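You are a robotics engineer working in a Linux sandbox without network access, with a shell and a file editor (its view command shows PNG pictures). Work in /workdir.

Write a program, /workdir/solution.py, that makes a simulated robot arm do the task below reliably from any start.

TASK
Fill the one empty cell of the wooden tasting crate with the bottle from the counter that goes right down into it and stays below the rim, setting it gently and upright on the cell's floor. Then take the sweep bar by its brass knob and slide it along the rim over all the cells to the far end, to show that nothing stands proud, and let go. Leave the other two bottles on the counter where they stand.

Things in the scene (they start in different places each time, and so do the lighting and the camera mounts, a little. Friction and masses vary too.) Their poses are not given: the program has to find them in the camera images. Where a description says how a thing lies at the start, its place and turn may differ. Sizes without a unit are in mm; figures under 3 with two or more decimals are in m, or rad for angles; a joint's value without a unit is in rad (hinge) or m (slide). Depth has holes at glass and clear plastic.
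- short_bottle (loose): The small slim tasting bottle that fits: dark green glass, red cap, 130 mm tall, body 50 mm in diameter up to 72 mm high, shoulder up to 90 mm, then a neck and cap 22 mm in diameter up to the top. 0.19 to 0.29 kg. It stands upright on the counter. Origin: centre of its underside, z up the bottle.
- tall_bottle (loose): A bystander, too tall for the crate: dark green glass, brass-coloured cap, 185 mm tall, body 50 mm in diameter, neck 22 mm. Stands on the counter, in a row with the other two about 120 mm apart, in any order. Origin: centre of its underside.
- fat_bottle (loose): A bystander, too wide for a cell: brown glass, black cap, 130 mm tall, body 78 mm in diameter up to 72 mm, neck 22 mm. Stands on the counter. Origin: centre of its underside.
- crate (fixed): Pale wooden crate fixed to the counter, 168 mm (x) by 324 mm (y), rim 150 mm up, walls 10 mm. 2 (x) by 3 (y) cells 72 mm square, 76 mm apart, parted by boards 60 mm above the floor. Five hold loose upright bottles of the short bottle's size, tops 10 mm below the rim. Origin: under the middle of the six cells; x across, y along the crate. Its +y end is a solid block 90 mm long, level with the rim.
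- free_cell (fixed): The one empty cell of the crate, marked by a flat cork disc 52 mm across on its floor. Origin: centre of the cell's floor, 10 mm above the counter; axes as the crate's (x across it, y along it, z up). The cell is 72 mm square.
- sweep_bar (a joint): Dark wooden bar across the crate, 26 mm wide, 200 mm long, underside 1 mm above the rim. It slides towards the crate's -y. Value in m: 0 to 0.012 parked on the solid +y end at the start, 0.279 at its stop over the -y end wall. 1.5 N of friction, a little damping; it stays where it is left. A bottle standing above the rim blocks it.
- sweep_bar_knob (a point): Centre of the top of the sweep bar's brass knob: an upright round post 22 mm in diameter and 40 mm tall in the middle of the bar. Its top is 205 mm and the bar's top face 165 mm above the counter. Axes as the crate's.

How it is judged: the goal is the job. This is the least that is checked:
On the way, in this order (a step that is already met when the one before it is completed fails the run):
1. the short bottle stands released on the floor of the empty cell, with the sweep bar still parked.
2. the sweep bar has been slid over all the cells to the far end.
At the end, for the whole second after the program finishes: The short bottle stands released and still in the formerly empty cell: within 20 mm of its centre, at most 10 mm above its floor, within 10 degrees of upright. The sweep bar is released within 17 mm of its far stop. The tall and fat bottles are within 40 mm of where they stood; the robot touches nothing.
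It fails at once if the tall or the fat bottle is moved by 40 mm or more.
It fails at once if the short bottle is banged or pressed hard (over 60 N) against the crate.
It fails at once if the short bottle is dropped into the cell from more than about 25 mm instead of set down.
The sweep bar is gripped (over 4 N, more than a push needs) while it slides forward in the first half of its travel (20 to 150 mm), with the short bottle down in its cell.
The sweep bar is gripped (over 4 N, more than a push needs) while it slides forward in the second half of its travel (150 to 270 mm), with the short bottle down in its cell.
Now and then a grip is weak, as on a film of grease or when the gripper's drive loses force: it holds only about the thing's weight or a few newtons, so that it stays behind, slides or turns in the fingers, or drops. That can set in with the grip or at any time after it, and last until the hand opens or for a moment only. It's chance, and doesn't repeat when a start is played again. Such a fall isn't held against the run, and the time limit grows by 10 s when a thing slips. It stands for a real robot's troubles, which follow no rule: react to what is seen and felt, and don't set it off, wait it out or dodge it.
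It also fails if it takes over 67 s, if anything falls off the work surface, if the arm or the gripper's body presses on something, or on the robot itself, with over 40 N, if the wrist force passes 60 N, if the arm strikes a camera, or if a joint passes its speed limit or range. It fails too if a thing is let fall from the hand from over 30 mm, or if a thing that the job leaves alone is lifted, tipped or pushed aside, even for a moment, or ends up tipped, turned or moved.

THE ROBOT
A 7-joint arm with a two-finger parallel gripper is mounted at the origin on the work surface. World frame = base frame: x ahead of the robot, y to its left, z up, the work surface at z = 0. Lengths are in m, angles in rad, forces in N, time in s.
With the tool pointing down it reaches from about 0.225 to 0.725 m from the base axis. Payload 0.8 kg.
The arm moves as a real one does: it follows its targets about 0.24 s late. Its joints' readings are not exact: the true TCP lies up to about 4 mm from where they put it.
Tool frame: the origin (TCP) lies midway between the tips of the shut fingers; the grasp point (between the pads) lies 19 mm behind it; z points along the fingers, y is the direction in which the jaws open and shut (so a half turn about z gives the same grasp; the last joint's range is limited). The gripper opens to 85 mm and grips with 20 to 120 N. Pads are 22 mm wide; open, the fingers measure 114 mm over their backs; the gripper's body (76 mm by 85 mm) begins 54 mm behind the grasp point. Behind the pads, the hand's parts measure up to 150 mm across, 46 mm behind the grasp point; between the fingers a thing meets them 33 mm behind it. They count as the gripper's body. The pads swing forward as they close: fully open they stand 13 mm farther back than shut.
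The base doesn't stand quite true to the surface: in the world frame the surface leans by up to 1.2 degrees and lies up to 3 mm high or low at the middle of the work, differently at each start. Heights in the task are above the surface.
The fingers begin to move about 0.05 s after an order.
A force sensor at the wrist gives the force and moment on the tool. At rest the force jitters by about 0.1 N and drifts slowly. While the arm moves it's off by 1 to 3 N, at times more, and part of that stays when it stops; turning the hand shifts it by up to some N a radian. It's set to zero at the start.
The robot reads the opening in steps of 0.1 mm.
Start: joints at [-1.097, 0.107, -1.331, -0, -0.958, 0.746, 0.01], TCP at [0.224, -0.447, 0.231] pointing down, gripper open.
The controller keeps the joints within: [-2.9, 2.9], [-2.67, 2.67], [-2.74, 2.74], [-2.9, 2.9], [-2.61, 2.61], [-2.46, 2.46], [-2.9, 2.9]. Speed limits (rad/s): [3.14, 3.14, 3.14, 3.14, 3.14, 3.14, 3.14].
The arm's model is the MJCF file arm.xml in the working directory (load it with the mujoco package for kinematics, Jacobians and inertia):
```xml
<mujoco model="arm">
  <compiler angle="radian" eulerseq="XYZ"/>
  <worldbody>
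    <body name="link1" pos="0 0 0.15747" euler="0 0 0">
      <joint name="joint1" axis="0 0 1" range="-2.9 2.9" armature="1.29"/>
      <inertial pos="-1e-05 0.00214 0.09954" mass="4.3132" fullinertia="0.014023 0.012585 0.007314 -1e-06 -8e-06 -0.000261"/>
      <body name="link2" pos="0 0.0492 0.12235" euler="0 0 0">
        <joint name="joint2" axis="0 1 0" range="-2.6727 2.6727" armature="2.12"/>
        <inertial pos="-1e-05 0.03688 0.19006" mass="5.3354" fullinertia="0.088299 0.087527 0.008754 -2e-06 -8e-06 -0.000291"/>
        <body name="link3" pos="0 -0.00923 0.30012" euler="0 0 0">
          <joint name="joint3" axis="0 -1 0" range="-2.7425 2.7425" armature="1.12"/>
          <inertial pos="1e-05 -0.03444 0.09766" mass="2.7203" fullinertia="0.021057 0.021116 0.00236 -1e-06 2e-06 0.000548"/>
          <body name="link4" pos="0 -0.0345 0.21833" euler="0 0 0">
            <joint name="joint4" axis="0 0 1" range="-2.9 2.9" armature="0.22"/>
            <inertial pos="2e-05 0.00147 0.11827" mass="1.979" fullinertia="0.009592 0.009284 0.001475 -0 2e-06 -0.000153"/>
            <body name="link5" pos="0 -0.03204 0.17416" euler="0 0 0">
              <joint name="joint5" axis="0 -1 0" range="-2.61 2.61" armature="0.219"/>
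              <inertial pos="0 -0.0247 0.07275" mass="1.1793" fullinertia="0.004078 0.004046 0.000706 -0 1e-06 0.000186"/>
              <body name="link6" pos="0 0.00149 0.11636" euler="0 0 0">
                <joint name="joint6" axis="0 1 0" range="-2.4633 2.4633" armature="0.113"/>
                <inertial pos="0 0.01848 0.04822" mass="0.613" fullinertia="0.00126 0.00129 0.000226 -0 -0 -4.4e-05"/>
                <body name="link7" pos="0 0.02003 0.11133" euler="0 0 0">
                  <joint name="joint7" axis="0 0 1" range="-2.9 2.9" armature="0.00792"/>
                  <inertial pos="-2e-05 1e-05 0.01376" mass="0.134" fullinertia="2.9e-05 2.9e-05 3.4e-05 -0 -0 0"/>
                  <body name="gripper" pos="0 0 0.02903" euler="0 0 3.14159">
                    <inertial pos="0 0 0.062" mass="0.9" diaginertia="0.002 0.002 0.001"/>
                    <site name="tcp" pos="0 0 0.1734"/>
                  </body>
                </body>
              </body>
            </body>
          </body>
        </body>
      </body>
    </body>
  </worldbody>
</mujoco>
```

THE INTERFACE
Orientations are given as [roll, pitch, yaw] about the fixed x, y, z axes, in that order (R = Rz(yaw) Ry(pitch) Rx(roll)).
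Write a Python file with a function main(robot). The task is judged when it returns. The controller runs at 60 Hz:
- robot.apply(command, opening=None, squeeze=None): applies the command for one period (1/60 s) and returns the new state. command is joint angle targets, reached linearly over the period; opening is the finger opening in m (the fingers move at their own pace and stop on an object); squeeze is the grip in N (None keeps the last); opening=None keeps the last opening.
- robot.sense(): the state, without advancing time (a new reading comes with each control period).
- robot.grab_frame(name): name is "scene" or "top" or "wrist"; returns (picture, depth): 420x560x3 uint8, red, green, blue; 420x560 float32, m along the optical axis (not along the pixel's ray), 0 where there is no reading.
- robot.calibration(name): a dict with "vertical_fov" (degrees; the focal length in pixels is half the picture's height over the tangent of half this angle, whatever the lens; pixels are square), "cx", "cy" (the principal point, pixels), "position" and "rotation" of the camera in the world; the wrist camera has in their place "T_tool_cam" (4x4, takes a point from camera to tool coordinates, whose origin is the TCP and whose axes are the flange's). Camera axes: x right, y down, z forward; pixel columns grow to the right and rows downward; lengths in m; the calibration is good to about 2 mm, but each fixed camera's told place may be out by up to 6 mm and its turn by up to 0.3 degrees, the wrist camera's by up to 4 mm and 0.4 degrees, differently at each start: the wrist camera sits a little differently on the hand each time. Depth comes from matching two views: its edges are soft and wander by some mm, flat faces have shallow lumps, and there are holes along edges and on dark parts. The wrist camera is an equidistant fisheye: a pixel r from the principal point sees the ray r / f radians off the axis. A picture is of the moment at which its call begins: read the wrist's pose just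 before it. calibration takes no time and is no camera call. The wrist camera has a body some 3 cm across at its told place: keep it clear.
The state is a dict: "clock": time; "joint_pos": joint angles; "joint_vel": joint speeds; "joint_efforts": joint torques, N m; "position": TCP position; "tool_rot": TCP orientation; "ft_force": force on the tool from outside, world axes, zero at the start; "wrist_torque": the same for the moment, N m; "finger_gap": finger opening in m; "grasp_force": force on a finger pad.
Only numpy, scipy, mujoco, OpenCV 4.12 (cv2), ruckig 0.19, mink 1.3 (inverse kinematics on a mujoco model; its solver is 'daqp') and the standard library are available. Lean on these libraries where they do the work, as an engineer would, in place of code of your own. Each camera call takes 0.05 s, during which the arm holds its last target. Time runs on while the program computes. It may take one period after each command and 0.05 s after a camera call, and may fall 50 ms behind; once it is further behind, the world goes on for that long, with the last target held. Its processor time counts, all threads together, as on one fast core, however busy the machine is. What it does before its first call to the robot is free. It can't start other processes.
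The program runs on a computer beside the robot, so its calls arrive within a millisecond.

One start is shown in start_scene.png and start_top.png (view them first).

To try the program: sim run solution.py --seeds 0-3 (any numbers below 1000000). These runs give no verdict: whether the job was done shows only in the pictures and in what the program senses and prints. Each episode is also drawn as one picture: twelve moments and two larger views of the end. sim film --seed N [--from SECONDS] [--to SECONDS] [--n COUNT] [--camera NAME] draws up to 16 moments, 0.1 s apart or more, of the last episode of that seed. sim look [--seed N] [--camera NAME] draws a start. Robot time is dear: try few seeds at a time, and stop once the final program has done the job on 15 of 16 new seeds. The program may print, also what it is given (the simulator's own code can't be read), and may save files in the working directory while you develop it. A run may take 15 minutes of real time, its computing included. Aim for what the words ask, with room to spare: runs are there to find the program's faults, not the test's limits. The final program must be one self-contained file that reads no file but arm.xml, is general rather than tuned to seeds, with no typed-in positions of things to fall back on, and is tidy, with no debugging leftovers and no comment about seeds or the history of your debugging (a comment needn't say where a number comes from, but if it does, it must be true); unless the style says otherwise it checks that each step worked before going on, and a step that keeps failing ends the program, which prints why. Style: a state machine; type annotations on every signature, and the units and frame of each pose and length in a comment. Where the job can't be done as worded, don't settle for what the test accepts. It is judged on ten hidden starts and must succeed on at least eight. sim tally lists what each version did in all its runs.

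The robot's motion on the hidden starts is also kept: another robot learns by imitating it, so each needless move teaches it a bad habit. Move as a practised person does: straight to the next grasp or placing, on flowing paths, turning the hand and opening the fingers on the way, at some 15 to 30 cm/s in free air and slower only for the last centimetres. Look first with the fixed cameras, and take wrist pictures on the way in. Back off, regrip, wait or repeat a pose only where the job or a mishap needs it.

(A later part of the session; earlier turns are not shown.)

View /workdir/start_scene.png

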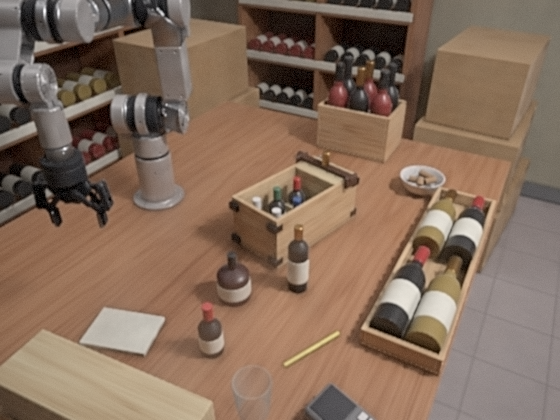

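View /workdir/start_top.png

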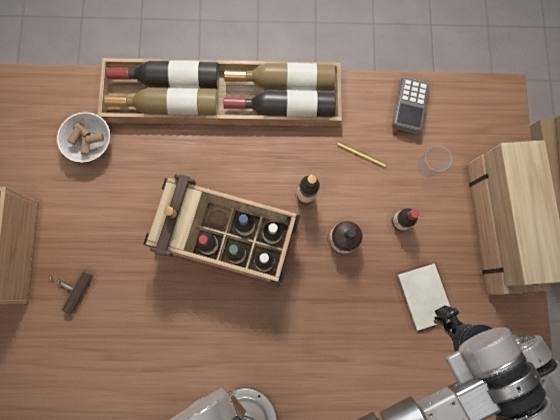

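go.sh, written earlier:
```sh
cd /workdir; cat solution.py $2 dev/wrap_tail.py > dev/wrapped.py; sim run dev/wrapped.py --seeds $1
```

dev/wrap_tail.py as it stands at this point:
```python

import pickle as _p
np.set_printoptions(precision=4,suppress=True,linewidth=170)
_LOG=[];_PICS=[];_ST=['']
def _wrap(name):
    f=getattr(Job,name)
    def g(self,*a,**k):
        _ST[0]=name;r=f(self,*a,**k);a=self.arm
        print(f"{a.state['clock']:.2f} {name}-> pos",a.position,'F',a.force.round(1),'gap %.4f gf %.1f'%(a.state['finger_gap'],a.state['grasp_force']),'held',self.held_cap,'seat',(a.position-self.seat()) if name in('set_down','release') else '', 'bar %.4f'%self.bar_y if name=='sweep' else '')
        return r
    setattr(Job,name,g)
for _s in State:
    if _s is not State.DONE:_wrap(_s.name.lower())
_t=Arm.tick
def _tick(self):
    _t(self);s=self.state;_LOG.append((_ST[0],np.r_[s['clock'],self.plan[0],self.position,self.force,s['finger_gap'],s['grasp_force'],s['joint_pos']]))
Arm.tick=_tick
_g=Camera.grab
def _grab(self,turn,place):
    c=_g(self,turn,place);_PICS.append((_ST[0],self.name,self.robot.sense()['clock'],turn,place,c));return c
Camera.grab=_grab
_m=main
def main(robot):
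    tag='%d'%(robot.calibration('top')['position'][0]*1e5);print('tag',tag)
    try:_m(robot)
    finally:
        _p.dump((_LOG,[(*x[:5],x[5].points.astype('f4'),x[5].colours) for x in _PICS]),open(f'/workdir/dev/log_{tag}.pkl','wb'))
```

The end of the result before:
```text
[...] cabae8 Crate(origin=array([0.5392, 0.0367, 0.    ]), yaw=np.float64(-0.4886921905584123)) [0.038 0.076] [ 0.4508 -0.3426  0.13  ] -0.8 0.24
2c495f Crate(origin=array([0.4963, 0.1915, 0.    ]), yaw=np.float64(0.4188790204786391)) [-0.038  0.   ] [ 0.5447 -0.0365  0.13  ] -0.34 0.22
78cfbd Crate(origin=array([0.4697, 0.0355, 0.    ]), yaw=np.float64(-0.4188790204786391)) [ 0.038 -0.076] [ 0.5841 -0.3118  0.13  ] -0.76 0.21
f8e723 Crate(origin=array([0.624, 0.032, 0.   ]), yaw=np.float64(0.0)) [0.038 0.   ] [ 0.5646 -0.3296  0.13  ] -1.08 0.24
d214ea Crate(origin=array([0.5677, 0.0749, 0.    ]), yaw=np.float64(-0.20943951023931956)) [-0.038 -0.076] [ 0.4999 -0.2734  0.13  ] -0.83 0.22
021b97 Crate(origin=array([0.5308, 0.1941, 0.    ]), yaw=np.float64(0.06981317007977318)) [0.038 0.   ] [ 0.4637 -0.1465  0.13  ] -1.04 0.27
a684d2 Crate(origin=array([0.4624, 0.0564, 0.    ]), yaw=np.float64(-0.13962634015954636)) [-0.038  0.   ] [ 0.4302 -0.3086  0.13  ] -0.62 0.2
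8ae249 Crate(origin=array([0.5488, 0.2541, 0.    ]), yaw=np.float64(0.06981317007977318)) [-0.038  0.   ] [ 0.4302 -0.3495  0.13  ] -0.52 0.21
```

```bash
cd /workdir; cat > dev/drop.py <<'E'

_t0=Arm.tick;_D={'done':False,'start':None,'n':0}
def _dt(self):
    if not _D['done'] and self.opening==0 and self.holds():
        if _D['start'] is None:
            _D['start']=self.position.copy();_D['d']=[.01,.05,.10,.16][int(self.robot.calibration('top')['position'][0]*1e5)%4];print('drop at',_D['d'])
        if length(self.position[:2]-_D['start'][:2])>_D['d']:
            _D['n']+=1
            if _D['n']<9:
                self.opening=.026;_t0(self);self.opening=0.0;return
            _D['done']=True;print('dropped',self.position)
    _t0(self)
Arm.tick=_dt
_rp=Job.righting_poses
def _r2(self,b):
    print(b,b.lean);t=self.arm.state['clock'];r=_rp(self,b);print(r,self.arm.robot.sense()['clock']-t);return r
Job.righting_poses=_r2
E
sed -i "s/'held',self.held_cap,//" dev/wrap_tail.py; sh dev/go.sh 0-5 dev/drop.py
```

```text
seed 0: ran (8.01 s, 0.33 s of it while the program computed)
  peaks (forces smoothed over 0.04 s; joint_speed as a share of its limit): {'wrist_N': 4.41, 'joint_speed': 0.16}
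  printed:
    tag 29793
    2.48 reach_bottle-> pos [ 0.4502 -0.3458  0.1065] F [-2.5 -0.1 -0.5] gap 0.0550 gf 0.0 seat  
    drop at 0.05
    2.78 grasp_bottle-> pos [ 0.4507 -0.3461  0.1038] F [-2.1 -0.  -2.5] gap 0.0204 gf 34.2 seat  
    dropped [ 0.4808 -0.2681  0.2535]
    4.1 s: the bottle slipped out of the fingers; going on with FIND_BOTTLE
    4.12 carry-> pos [ 0.4948 -0.2311  0.2794] F [-2.3 -1.3  0.6] gap 0.0126 gf 0.0 seat  
    4.42 find_bottle-> pos [ 0.5176 -0.1615  0.2952] F [-4.4  1.5  0.1] gap 0.0403 gf 0.0 seat  
    6.5 s: the bottle has fallen over; going on with STAND_UP
    6.45 search-> pos [ 0.523  -0.1467  0.32  ] F [-3.4  0.2 -0.3] gap 0.0550 gf 0.0 seat  
    Bottle(top=array([ 0.5865, -0.1105,  0.0242]), axis=array([0.5868, 0.8097, 0.0012])) 1.5696297267308479
    Stopped: the fallen bottle lies where the hand cannot take it.
seed 1: stopped at 41.93 s: the program stopped with an error, or used up its computing time (41.93 s, 0.46 s of it while the program computed)
  peaks (forces smoothed over 0.04 s; joint_speed as a share of its limit): {'wrist_N': 6.4, 'joint_speed': 0.69}
  printed:
    Traceback (most recent call last):
      File "/workdir/dev/wrapped.py", line 1006, in main
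        _p.dump((_LOG,[(*x[:5],x[5].points.astype('f4'),x[5].colours) for x in _PICS]),open(f'/workdir/dev/log_{tag}.pkl','wb'))
        ~~~~~~~^^^^^^^^^^^^^^^^^^^^^^^^^^^^^^^^^^^^^^^^^^^^^^^^^^^^^^^^^^^^^^^^^^^^^^^^^^^^^^^^^^^^^^^^^^^^^^^^^^^^^^^^^^^^^^^^^
    OSError: [Errno 27] File too large
    tag 30124
    3.48 reach_bottle-> pos [ 0.5547 -0.0419  0.1121] F [ 2.7  3.8 -0.3] gap 0.0550 gf 0.0 seat  
    drop at 0.01
    3.78 grasp_bottle-> pos [ 0.5549 -0.0428  0.1093] F [ 1.9  2.3 -0.6] gap 0.0205 gf 33.7 seat  
    dropped [ 0.5438 -0.0129  0.242 ]
    5.0 s: the bottle slipped out of the fingers; going on with FIND_BOTTLE
    5.03 carry-> pos [0.5312 0.0194 0.2704] F [1.5 3.4 1.6] gap 0.0126 gf 0.0 seat  
    5.33 find_bottle-> pos [0.5036 0.0852 0.2951] F [0.8 6.  0.4] gap 0.0403 gf 0.0 seat  
    8.8 s: the bottle has fallen over; going on with STAND_UP
    8.78 search-> pos [ 0.4891 -0.1461  0.32  ] F [2.1 3.9 0.2] gap 0.0550 gf 0.0 seat  
    Bottle(top=array([ 0.4868, -0.162 ,  0.0285]), axis=array([-0.3229, -0.9464, -0.0067])) 1.5774703586226764
    (array([ 0.4947, -0.1389,  0.0187,  0.    , -0.7048,  1.242 ]), array([ 0.4968, -0.1631,  0.1056,  0.    ,  0.8727,  1.242 ])) 0.25
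    14.2 s: the bottle slipped out of the fingers; going on with SEARCH
    14.15 stand_up-> pos [ 0.4946 -0.1377  0.1593] F [-2.   6.4  3.2] gap 0.0129 gf 0.0 seat  
    18.5 s: the bottle has fallen over; going on with STAND_UP
    18.50 search-> pos [ 0.46   -0.2214  0.3196] F [2.  3.  0.4] gap 0.0550 gf 0.0 seat  
    Bottle(top=array([ 0.4592, -0.2397,  0.0293]), axis=array([-0.3288, -0.9444, -0.0039])) 1.5747297636674311
    (array([ 0.4672, -0.2166,  0.0194,  0.    ,  0.7021, -1.9059]), array([ 0.4539, -0.2509,  0.1056,  0.    , -0.8727, -1.9059])) 0.24170000000000158
    28.64 stand_up-> pos [ 0.454  -0.2512  0.1041] F [-2.2  3.3  2.5] gap 0.0542 gf 0.0 seat  
    31.48 reach_bottle-> pos [ 0.4563 -0.2443  0.1088] F [1.7 1.6 0.2] gap 0.0550 gf 0.0 seat  
    31.77 grasp_bottle-> pos [ 0.4561 -0.2443  0.1081] F [ 0.9  1.4 -1.3] gap 0.0206 gf 34.2 seat  
    33.99 carry-> pos [0.4581 0.1277 0.2868] F [ 2.4  5.9 -1.5] gap 0.0205 gf 34.3 seat  
    36.09 set_down-> pos [0.4681 0.1709 0.1171] F [1.1 7.5 0.5] gap 0.0205 gf 34.5 seat [ 0.0011  0.0007 -0.0001] 
    36.27 release-> pos [0.4675 0.1707 0.1151] F [ 1.3  7.3 -0.5] gap 0.0303 gf 0.0 seat [ 0.0006  0.0005 -0.0022] 
    38.31 reach_knob-> pos [0.437  0.3319 0.183 ] F [ 1.3  6.9 -0.3] gap 0.0550 gf 0.0 seat  
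    38.61 grasp_knob-> pos [0.4369 0.3334 0.1807] F [ 1.6  6.7 -3.9] gap 0.0211 gf 27.0 seat  
    40.86 sweep-> pos [0.5491 0.0808 0.1817] F [ 5.5 10.9 -1.6] gap 0.0211 gf 27.4 seat  bar -0.1170
    41.88 let_go-> pos [0.5489 0.0778 0.2351] F [1.5 6.8 0.2] gap 0.0550 gf 0.0 seat  
    The bottle stands in its cell and the bar is at the far end.
seed 2: stopped at 20.52 s: the program stopped with an error, or used up its computing time (20.52 s, 0.62 s of it while the program computed)
  peaks (forces smoothed over 0.04 s; joint_speed as a share of its limit): {'wrist_N': 4.51, 'joint_speed': 0.38}
  printed:
    Traceback (most recent call last):
      File "/workdir/dev/wrapped.py", line 1006, in main
        _p.dump((_LOG,[(*x[:5],x[5].points.astype('f4'),x[5].colours) for x in _PICS]),open(f'/workdir/dev/log_{tag}.pkl','wb'))
        ~~~~~~~^^^^^^^^^^^^^^^^^^^^^^^^^^^^^^^^^^^^^^^^^^^^^^^^^^^^^^^^^^^^^^^^^^^^^^^^^^^^^^^^^^^^^^^^^^^^^^^^^^^^^^^^^^^^^^^^^
    OSError: [Errno 27] File too large
    tag 28689
    2.98 reach_bottle-> pos [ 0.5803 -0.3125  0.1032] F [ 0.4  0.3 -0.6] gap 0.0550 gf 0.0 seat  
    drop at 0.05
    3.27 grasp_bottle-> pos [ 0.5813 -0.313   0.1004] F [ 0.3 -0.1 -2.1] gap 0.0205 gf 34.2 seat  
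    dropped [ 0.5511 -0.2327  0.3134]
    4.9 s: the bottle slipped out of the fingers; going on with FIND_BOTTLE
    4.92 carry-> pos [ 0.5361 -0.1955  0.3291] F [-0.9  0.1 -0.5] gap 0.0126 gf 0.0 seat  
    5.22 find_bottle-> pos [ 0.5085 -0.1278  0.3358] F [ 0.3  1.9 -0.9] gap 0.0403 gf 0.0 seat  
    10.2 s: the bottle was not made out; going on with SEARCH
    10.22 search-> pos [0.3391 0.5896 0.3194] F [-1.8  2.4 -0.4] gap 0.0550 gf 0.0 seat  
    13.2 s: the bottle was not made out; going on with SEARCH
    13.19 search-> pos [0.339  0.5895 0.32  ] F [ 0.1  1.7 -0.4] gap 0.0550 gf 0.0 seat  
    15.6 s: the bottle was not made out; going on with SEARCH
    15.62 search-> pos [0.3391 0.5894 0.32  ] F [-0.1  0.4 -0. ] gap 0.0550 gf 0.0 seat  
    18.0 s: the bottle was not made out; going on with SEARCH
    18.04 search-> pos [0.3391 0.5894 0.32  ] F [-0.2  1.8 -0.4] gap 0.0550 gf 0.0 seat  
    20.5 s: the bottle was not made out; going on with SEARCH
    20.48 search-> pos [0.339  0.5895 0.32  ] F [ 0.1  0.1 -0.6] gap 0.0550 gf 0.0 seat  
    Stopped: SEARCH was tried 5 times without getting the job done.
seed 3: stopped at 34.58 s: the program stopped with an error, or used up its computing time (34.58 s, 0.47 s of it while the program computed)
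  peaks (forces smoothed over 0.04 s; joint_speed as a share of its limit): {'wrist_N': 8.66, 'joint_speed': 0.7}
  printed:
    Traceback (most recent call last):
      File "/workdir/dev/wrapped.py", line 1006, in main
        _p.dump((_LOG,[(*x[:5],x[5].points.astype('f4'),x[5].colours) for x in _PICS]),open(f'/workdir/dev/log_{tag}.pkl','wb'))
        ~~~~~~~^^^^^^^^^^^^^^^^^^^^^^^^^^^^^^^^^^^^^^^^^^^^^^^^^^^^^^^^^^^^^^^^^^^^^^^^^^^^^^^^^^^^^^^^^^^^^^^^^^^^^^^^^^^^^^^^^
    OSError: [Errno 27] File too large
    tag 27896
    2.89 reach_bottle-> pos [ 0.5703 -0.3292  0.108 ] F [-0.2 -0.2 -1. ] gap 0.0550 gf 0.0 seat  
    drop at 0.01
    3.19 grasp_bottle-> pos [ 0.5711 -0.3299  0.1055] F [-1.3 -0.5 -1.1] gap 0.0205 gf 34.0 seat  
    dropped [ 0.5794 -0.299   0.2114]
    4.3 s: the bottle slipped out of the fingers; going on with FIND_BOTTLE
    4.31 carry-> pos [ 0.5889 -0.2647  0.2423] F [ 0.5 -0.7 -0.3] gap 0.0126 gf 0.0 seat  
    4.61 find_bottle-> pos [ 0.6066 -0.1948  0.2884] F [0.1 2.  0.1] gap 0.0403 gf 0.0 seat  
    8.0 s: the bottle has fallen over; going on with STAND_UP
    8.03 search-> pos [ 0.4483 -0.3561  0.32  ] F [-0.5  0.3 -0.5] gap 0.0550 gf 0.0 seat  
    Bottle(top=array([ 0.435 , -0.3654,  0.0242]), axis=array([-0.8844, -0.4665, -0.0127])) 1.5835031549868333
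    (array([ 0.4566, -0.3539,  0.0145,  0.    , -0.7108,  0.4854]), array([ 0.4233, -0.3084,  0.1056,  0.    ,  0.8727,  1.009 ])) 0.25
    18.73 stand_up-> pos [ 0.4231 -0.3085  0.0983] F [-2.5 -0.1 -0.5] gap 0.0542 gf 0.0 seat  
    18.8 s: the cap is not where it was seen; going on with SEARCH
    18.77 reach_bottle-> pos [ 0.4228 -0.3084  0.0983] F [-2.7 -0.7 -0.5] gap 0.0550 gf 0.0 seat  
    21.23 search-> pos [ 0.4229 -0.3088  0.3203] F [-2.5 -0.5 -0. ] gap 0.0550 gf 0.0 seat  
    24.23 reach_bottle-> pos [ 0.4231 -0.3043  0.1067] F [-2.5  0.2 -0.7] gap 0.0550 gf 0.0 seat  
    24.53 grasp_bottle-> pos [ 0.4251 -0.3051  0.1049] F [-1.8 -1.  -1.6] gap 0.0205 gf 34.0 seat  
    26.70 carry-> pos [ 0.6348 -0.0084  0.289 ] F [-1.1  0.9 -1.6] gap 0.0204 gf 34.3 seat  
    28.85 set_down-> pos [0.666  0.034  0.1152] F [-1.7  0.2  0.5] gap 0.0204 gf 34.4 seat [ 0.0011  0.0005 -0.    ] 
    29.03 release-> pos [0.6657 0.0341 0.113 ] F [-1.2  0.3 -0.8] gap 0.0303 gf 0.0 seat [ 0.0007  0.0006 -0.0022] 
    31.02 reach_knob-> pos [0.6316 0.1895 0.1821] F [-1.6  1.  -0.6] gap 0.0550 gf 0.0 seat  
    31.32 grasp_knob-> pos [0.6318 0.1907 0.1796] F [-1.7 -0.3 -4.1] gap 0.0211 gf 26.9 seat  
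    33.50 sweep-> pos [ 0.6305 -0.0815  0.179 ] F [ 5.   1.4 -4.1] gap 0.0211 gf 27.0 seat  bar -0.1170
    34.53 let_go-> pos [ 0.6292 -0.0837  0.235 ] F [-1.1  0.4 -0.5] gap 0.0550 gf 0.0 seat  
    The bottle stands in its cell and the bar is at the far end.
seed 4: stopped at 36.87 s: the program stopped with an error, or used up its computing time (36.87 s, 0.47 s of it while the program computed)
  peaks (forces smoothed over 0.04 s; joint_speed as a share of its limit): {'wrist_N': 3.83, 'joint_speed': 0.68}
  printed:
    Traceback (most recent call last):
      File "/workdir/dev/wrapped.py", line 1006, in main
        _p.dump((_LOG,[(*x[:5],x[5].points.astype('f4'),x[5].colours) for x in _PICS]),open(f'/workdir/dev/log_{tag}.pkl','wb'))
        ~~~~~~~^^^^^^^^^^^^^^^^^^^^^^^^^^^^^^^^^^^^^^^^^^^^^^^^^^^^^^^^^^^^^^^^^^^^^^^^^^^^^^^^^^^^^^^^^^^^^^^^^^^^^^^^^^^^^^^^^
    OSError: [Errno 27] File too large
    tag 29617
    2.77 reach_bottle-> pos [ 0.511  -0.2776  0.1017] F [ 0.8 -0.6  0.2] gap 0.0550 gf 0.0 seat  
    drop at 0.05
    3.08 grasp_bottle-> pos [ 0.5117 -0.2781  0.099 ] F [ 0.3 -1.3 -0.6] gap 0.0206 gf 34.3 seat  
    dropped [ 0.5148 -0.1917  0.3228]
    4.9 s: the bottle slipped out of the fingers; going on with FIND_BOTTLE
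    4.86 carry-> pos [ 0.5145 -0.1516  0.3292] F [3.1 0.4 2.5] gap 0.0126 gf 0.0 seat  
    5.16 find_bottle-> pos [ 0.5152 -0.0786  0.3311] F [ 2.7  0.3 -0.3] gap 0.0403 gf 0.0 seat  
    8.5 s: the bottle has fallen over; going on with STAND_UP
    8.51 search-> pos [ 0.4587 -0.3397  0.3194] F [ 1.6 -0.7 -0.2] gap 0.0550 gf 0.0 seat  
    Bottle(top=array([ 0.4776, -0.3917,  0.0176]), axis=array([-0.8237, -0.567 , -0.008 ])) 1.57884364027779
    (array([ 0.4954, -0.3795,  0.006 ,  0.    , -0.4444,  0.6029]), array([ 0.4168, -0.3009,  0.1085,  0.    ,  1.1345,  0.0793])) 0.2416999999999998
    19.25 stand_up-> pos [ 0.4171 -0.3008  0.1011] F [ 5.9 -1.2 -1.5] gap 0.0543 gf 0.0 seat  
    19.3 s: the cap is not where it was seen; going on with SEARCH
    19.30 reach_bottle-> pos [ 0.4171 -0.3007  0.1011] F [ 6.2 -1.5 -1.8] gap 0.0550 gf 0.0 seat  
    21.7 s: the bottle was not made out; going on with SEARCH
    21.73 search-> pos [ 0.4164 -0.3004  0.3198] F [ 5.8 -1.2 -1.4] gap 0.0550 gf 0.0 seat  
    24.47 search-> pos [ 0.4158 -0.3002  0.3212] F [ 0.8 -0.1  0.1] gap 0.0550 gf 0.0 seat  
    26.48 reach_bottle-> pos [ 0.4369 -0.2988  0.1016] F [ 1.1 -1.1  0.1] gap 0.0550 gf 0.0 seat  
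    26.78 grasp_bottle-> pos [ 0.4357 -0.2988  0.0982] F [ 1.8 -1.8 -1.4] gap 0.0206 gf 34.3 seat  
    28.62 carry-> pos [ 0.5026 -0.034   0.2883] F [ 2.2  0.1 -1.5] gap 0.0206 gf 34.2 seat  
    30.77 set_down-> pos [0.5253 0.01   0.1082] F [ 3.2 -1.7  0.9] gap 0.0206 gf 34.5 seat [ 0.0008  0.0003 -0.0003] 
    30.93 release-> pos [0.5255 0.0101 0.1073] F [ 3.7 -1.4 -0. ] gap 0.0290 gf 0.0 seat [ 0.001   0.0004 -0.0012] 
    33.27 reach_knob-> pos [0.6038 0.2253 0.1742] F [ 3.5 -2.4 -0.3] gap 0.0550 gf 0.0 seat  
    33.57 grasp_knob-> pos [0.6038 0.2257 0.1709] F [ 3.  -1.5 -3.7] gap 0.0212 gf 27.2 seat  
    35.73 sweep-> pos [ 0.556  -0.0382  0.1712] F [ 6.6 -0.5 -0.3] gap 0.0212 gf 27.6 seat  bar -0.1170
    36.82 let_go-> pos [ 0.5545 -0.0406  0.2353] F [ 2.8 -1.3  0.5] gap 0.0550 gf 0.0 seat  
    The bottle stands in its cell and the bar is at the far end.
seed 5: stopped at 22.61 s: the program stopped with an error, or used up its computing time (22.61 s, 0.57 s of it while the program computed)
  peaks (forces smoothed over 0.04 s; joint_speed as a share of its limit): {'wrist_N': 4.71, 'joint_speed': 0.38}
  printed:
    Traceback (most recent call last):
      File "/workdir/dev/wrapped.py", line 1006, in main
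        _p.dump((_LOG,[(*x[:5],x[5].points.astype('f4'),x[5].colours) for x in _PICS]),open(f'/workdir/dev/log_{tag}.pkl','wb'))
        ~~~~~~~^^^^^^^^^^^^^^^^^^^^^^^^^^^^^^^^^^^^^^^^^^^^^^^^^^^^^^^^^^^^^^^^^^^^^^^^^^^^^^^^^^^^^^^^^^^^^^^^^^^^^^^^^^^^^^^^^
    OSError: [Errno 27] File too large
    tag 29041
    2.97 reach_bottle-> pos [ 0.4699 -0.1505  0.1083] F [ 0.8 -0.4 -0.2] gap 0.0550 gf 0.0 seat  
    drop at 0.05
    3.27 grasp_bottle-> pos [ 0.4706 -0.151   0.1057] F [-1.2 -0.1 -1.2] gap 0.0206 gf 34.3 seat  
    dropped [ 0.4949 -0.0689  0.2832]
    4.8 s: the bottle slipped out of the fingers; going on with FIND_BOTTLE
    4.78 carry-> pos [ 0.5051 -0.0309  0.2918] F [-3.7 -1.7 -0.4] gap 0.0126 gf 0.0 seat  
    5.08 find_bottle-> pos [0.5241 0.0392 0.294 ] F [-1.3  1.8 -0.3] gap 0.0403 gf 0.0 seat  
    10.2 s: the bottle was not made out; going on with SEARCH
    10.22 search-> pos [0.3542 0.5804 0.32  ] F [-0.6 -5.6 -0.2] gap 0.0550 gf 0.0 seat  
    14.2 s: the bottle was not made out; going on with SEARCH
    14.24 search-> pos [0.3542 0.5804 0.32  ] F [-1.9 -2.6 -0.3] gap 0.0550 gf 0.0 seat  
    17.2 s: the bottle was not made out; going on with SEARCH
    17.20 search-> pos [0.3542 0.5803 0.3199] F [-0.8 -5.7 -0. ] gap 0.0550 gf 0.0 seat  
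    20.1 s: the bottle was not made out; going on with SEARCH
    20.14 search-> pos [0.3542 0.5806 0.3202] F [-1.9 -2.7  0. ] gap 0.0550 gf 0.0 seat  
    22.6 s: the bottle was not made out; going on with SEARCH
    22.56 search-> pos [0.3542 0.5803 0.3198] F [-0.7 -5.5 -0.2] gap 0.0550 gf 0.0 seat  
    Stopped: SEARCH was tried 5 times without getting the job done.
seed 0 drawn, picture: /workdir/pics/film_27_0.png
seed 1 drawn, picture: /workdir/pics/film_27_1.png
seed 2 drawn, picture: /workdir/pics/film_27_2.png
seed 3 drawn, picture: /workdir/pics/film_27_3.png
seed 4 drawn, picture: /workdir/pics/film_27_4.png
seed 5 drawn, picture: /workdir/pics/film_27_5.png
6 run
```

View /workdir/pics/film_27_0.png

View /workdir/pics/film_27_2.png

View /workdir/pics/film_27_5.png

View /workdir/pics/film_27_1.png

View /workdir/pics/film_27_4.png

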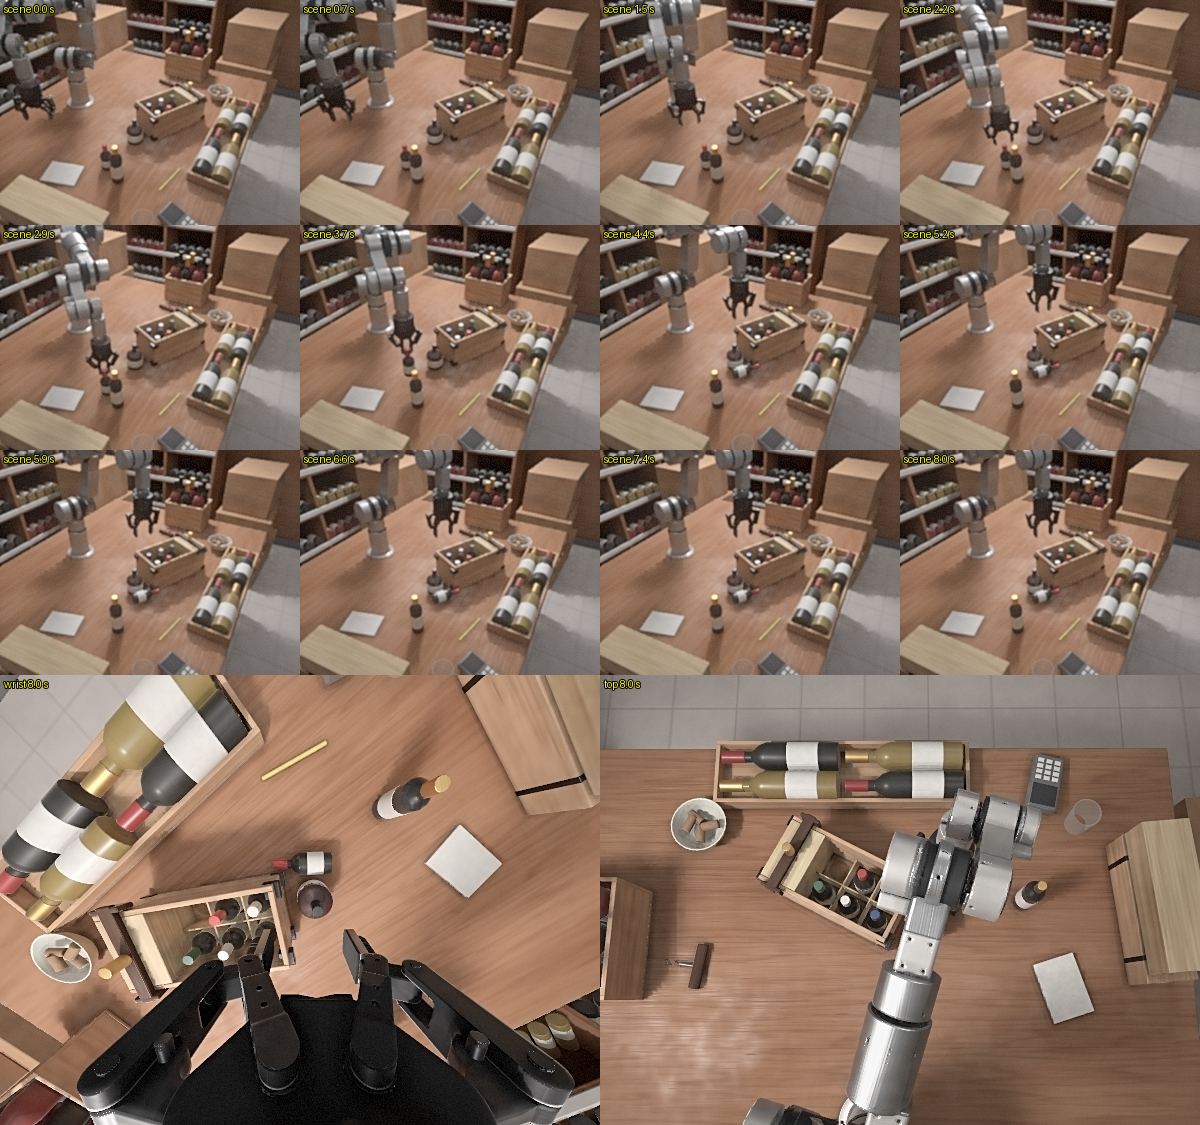

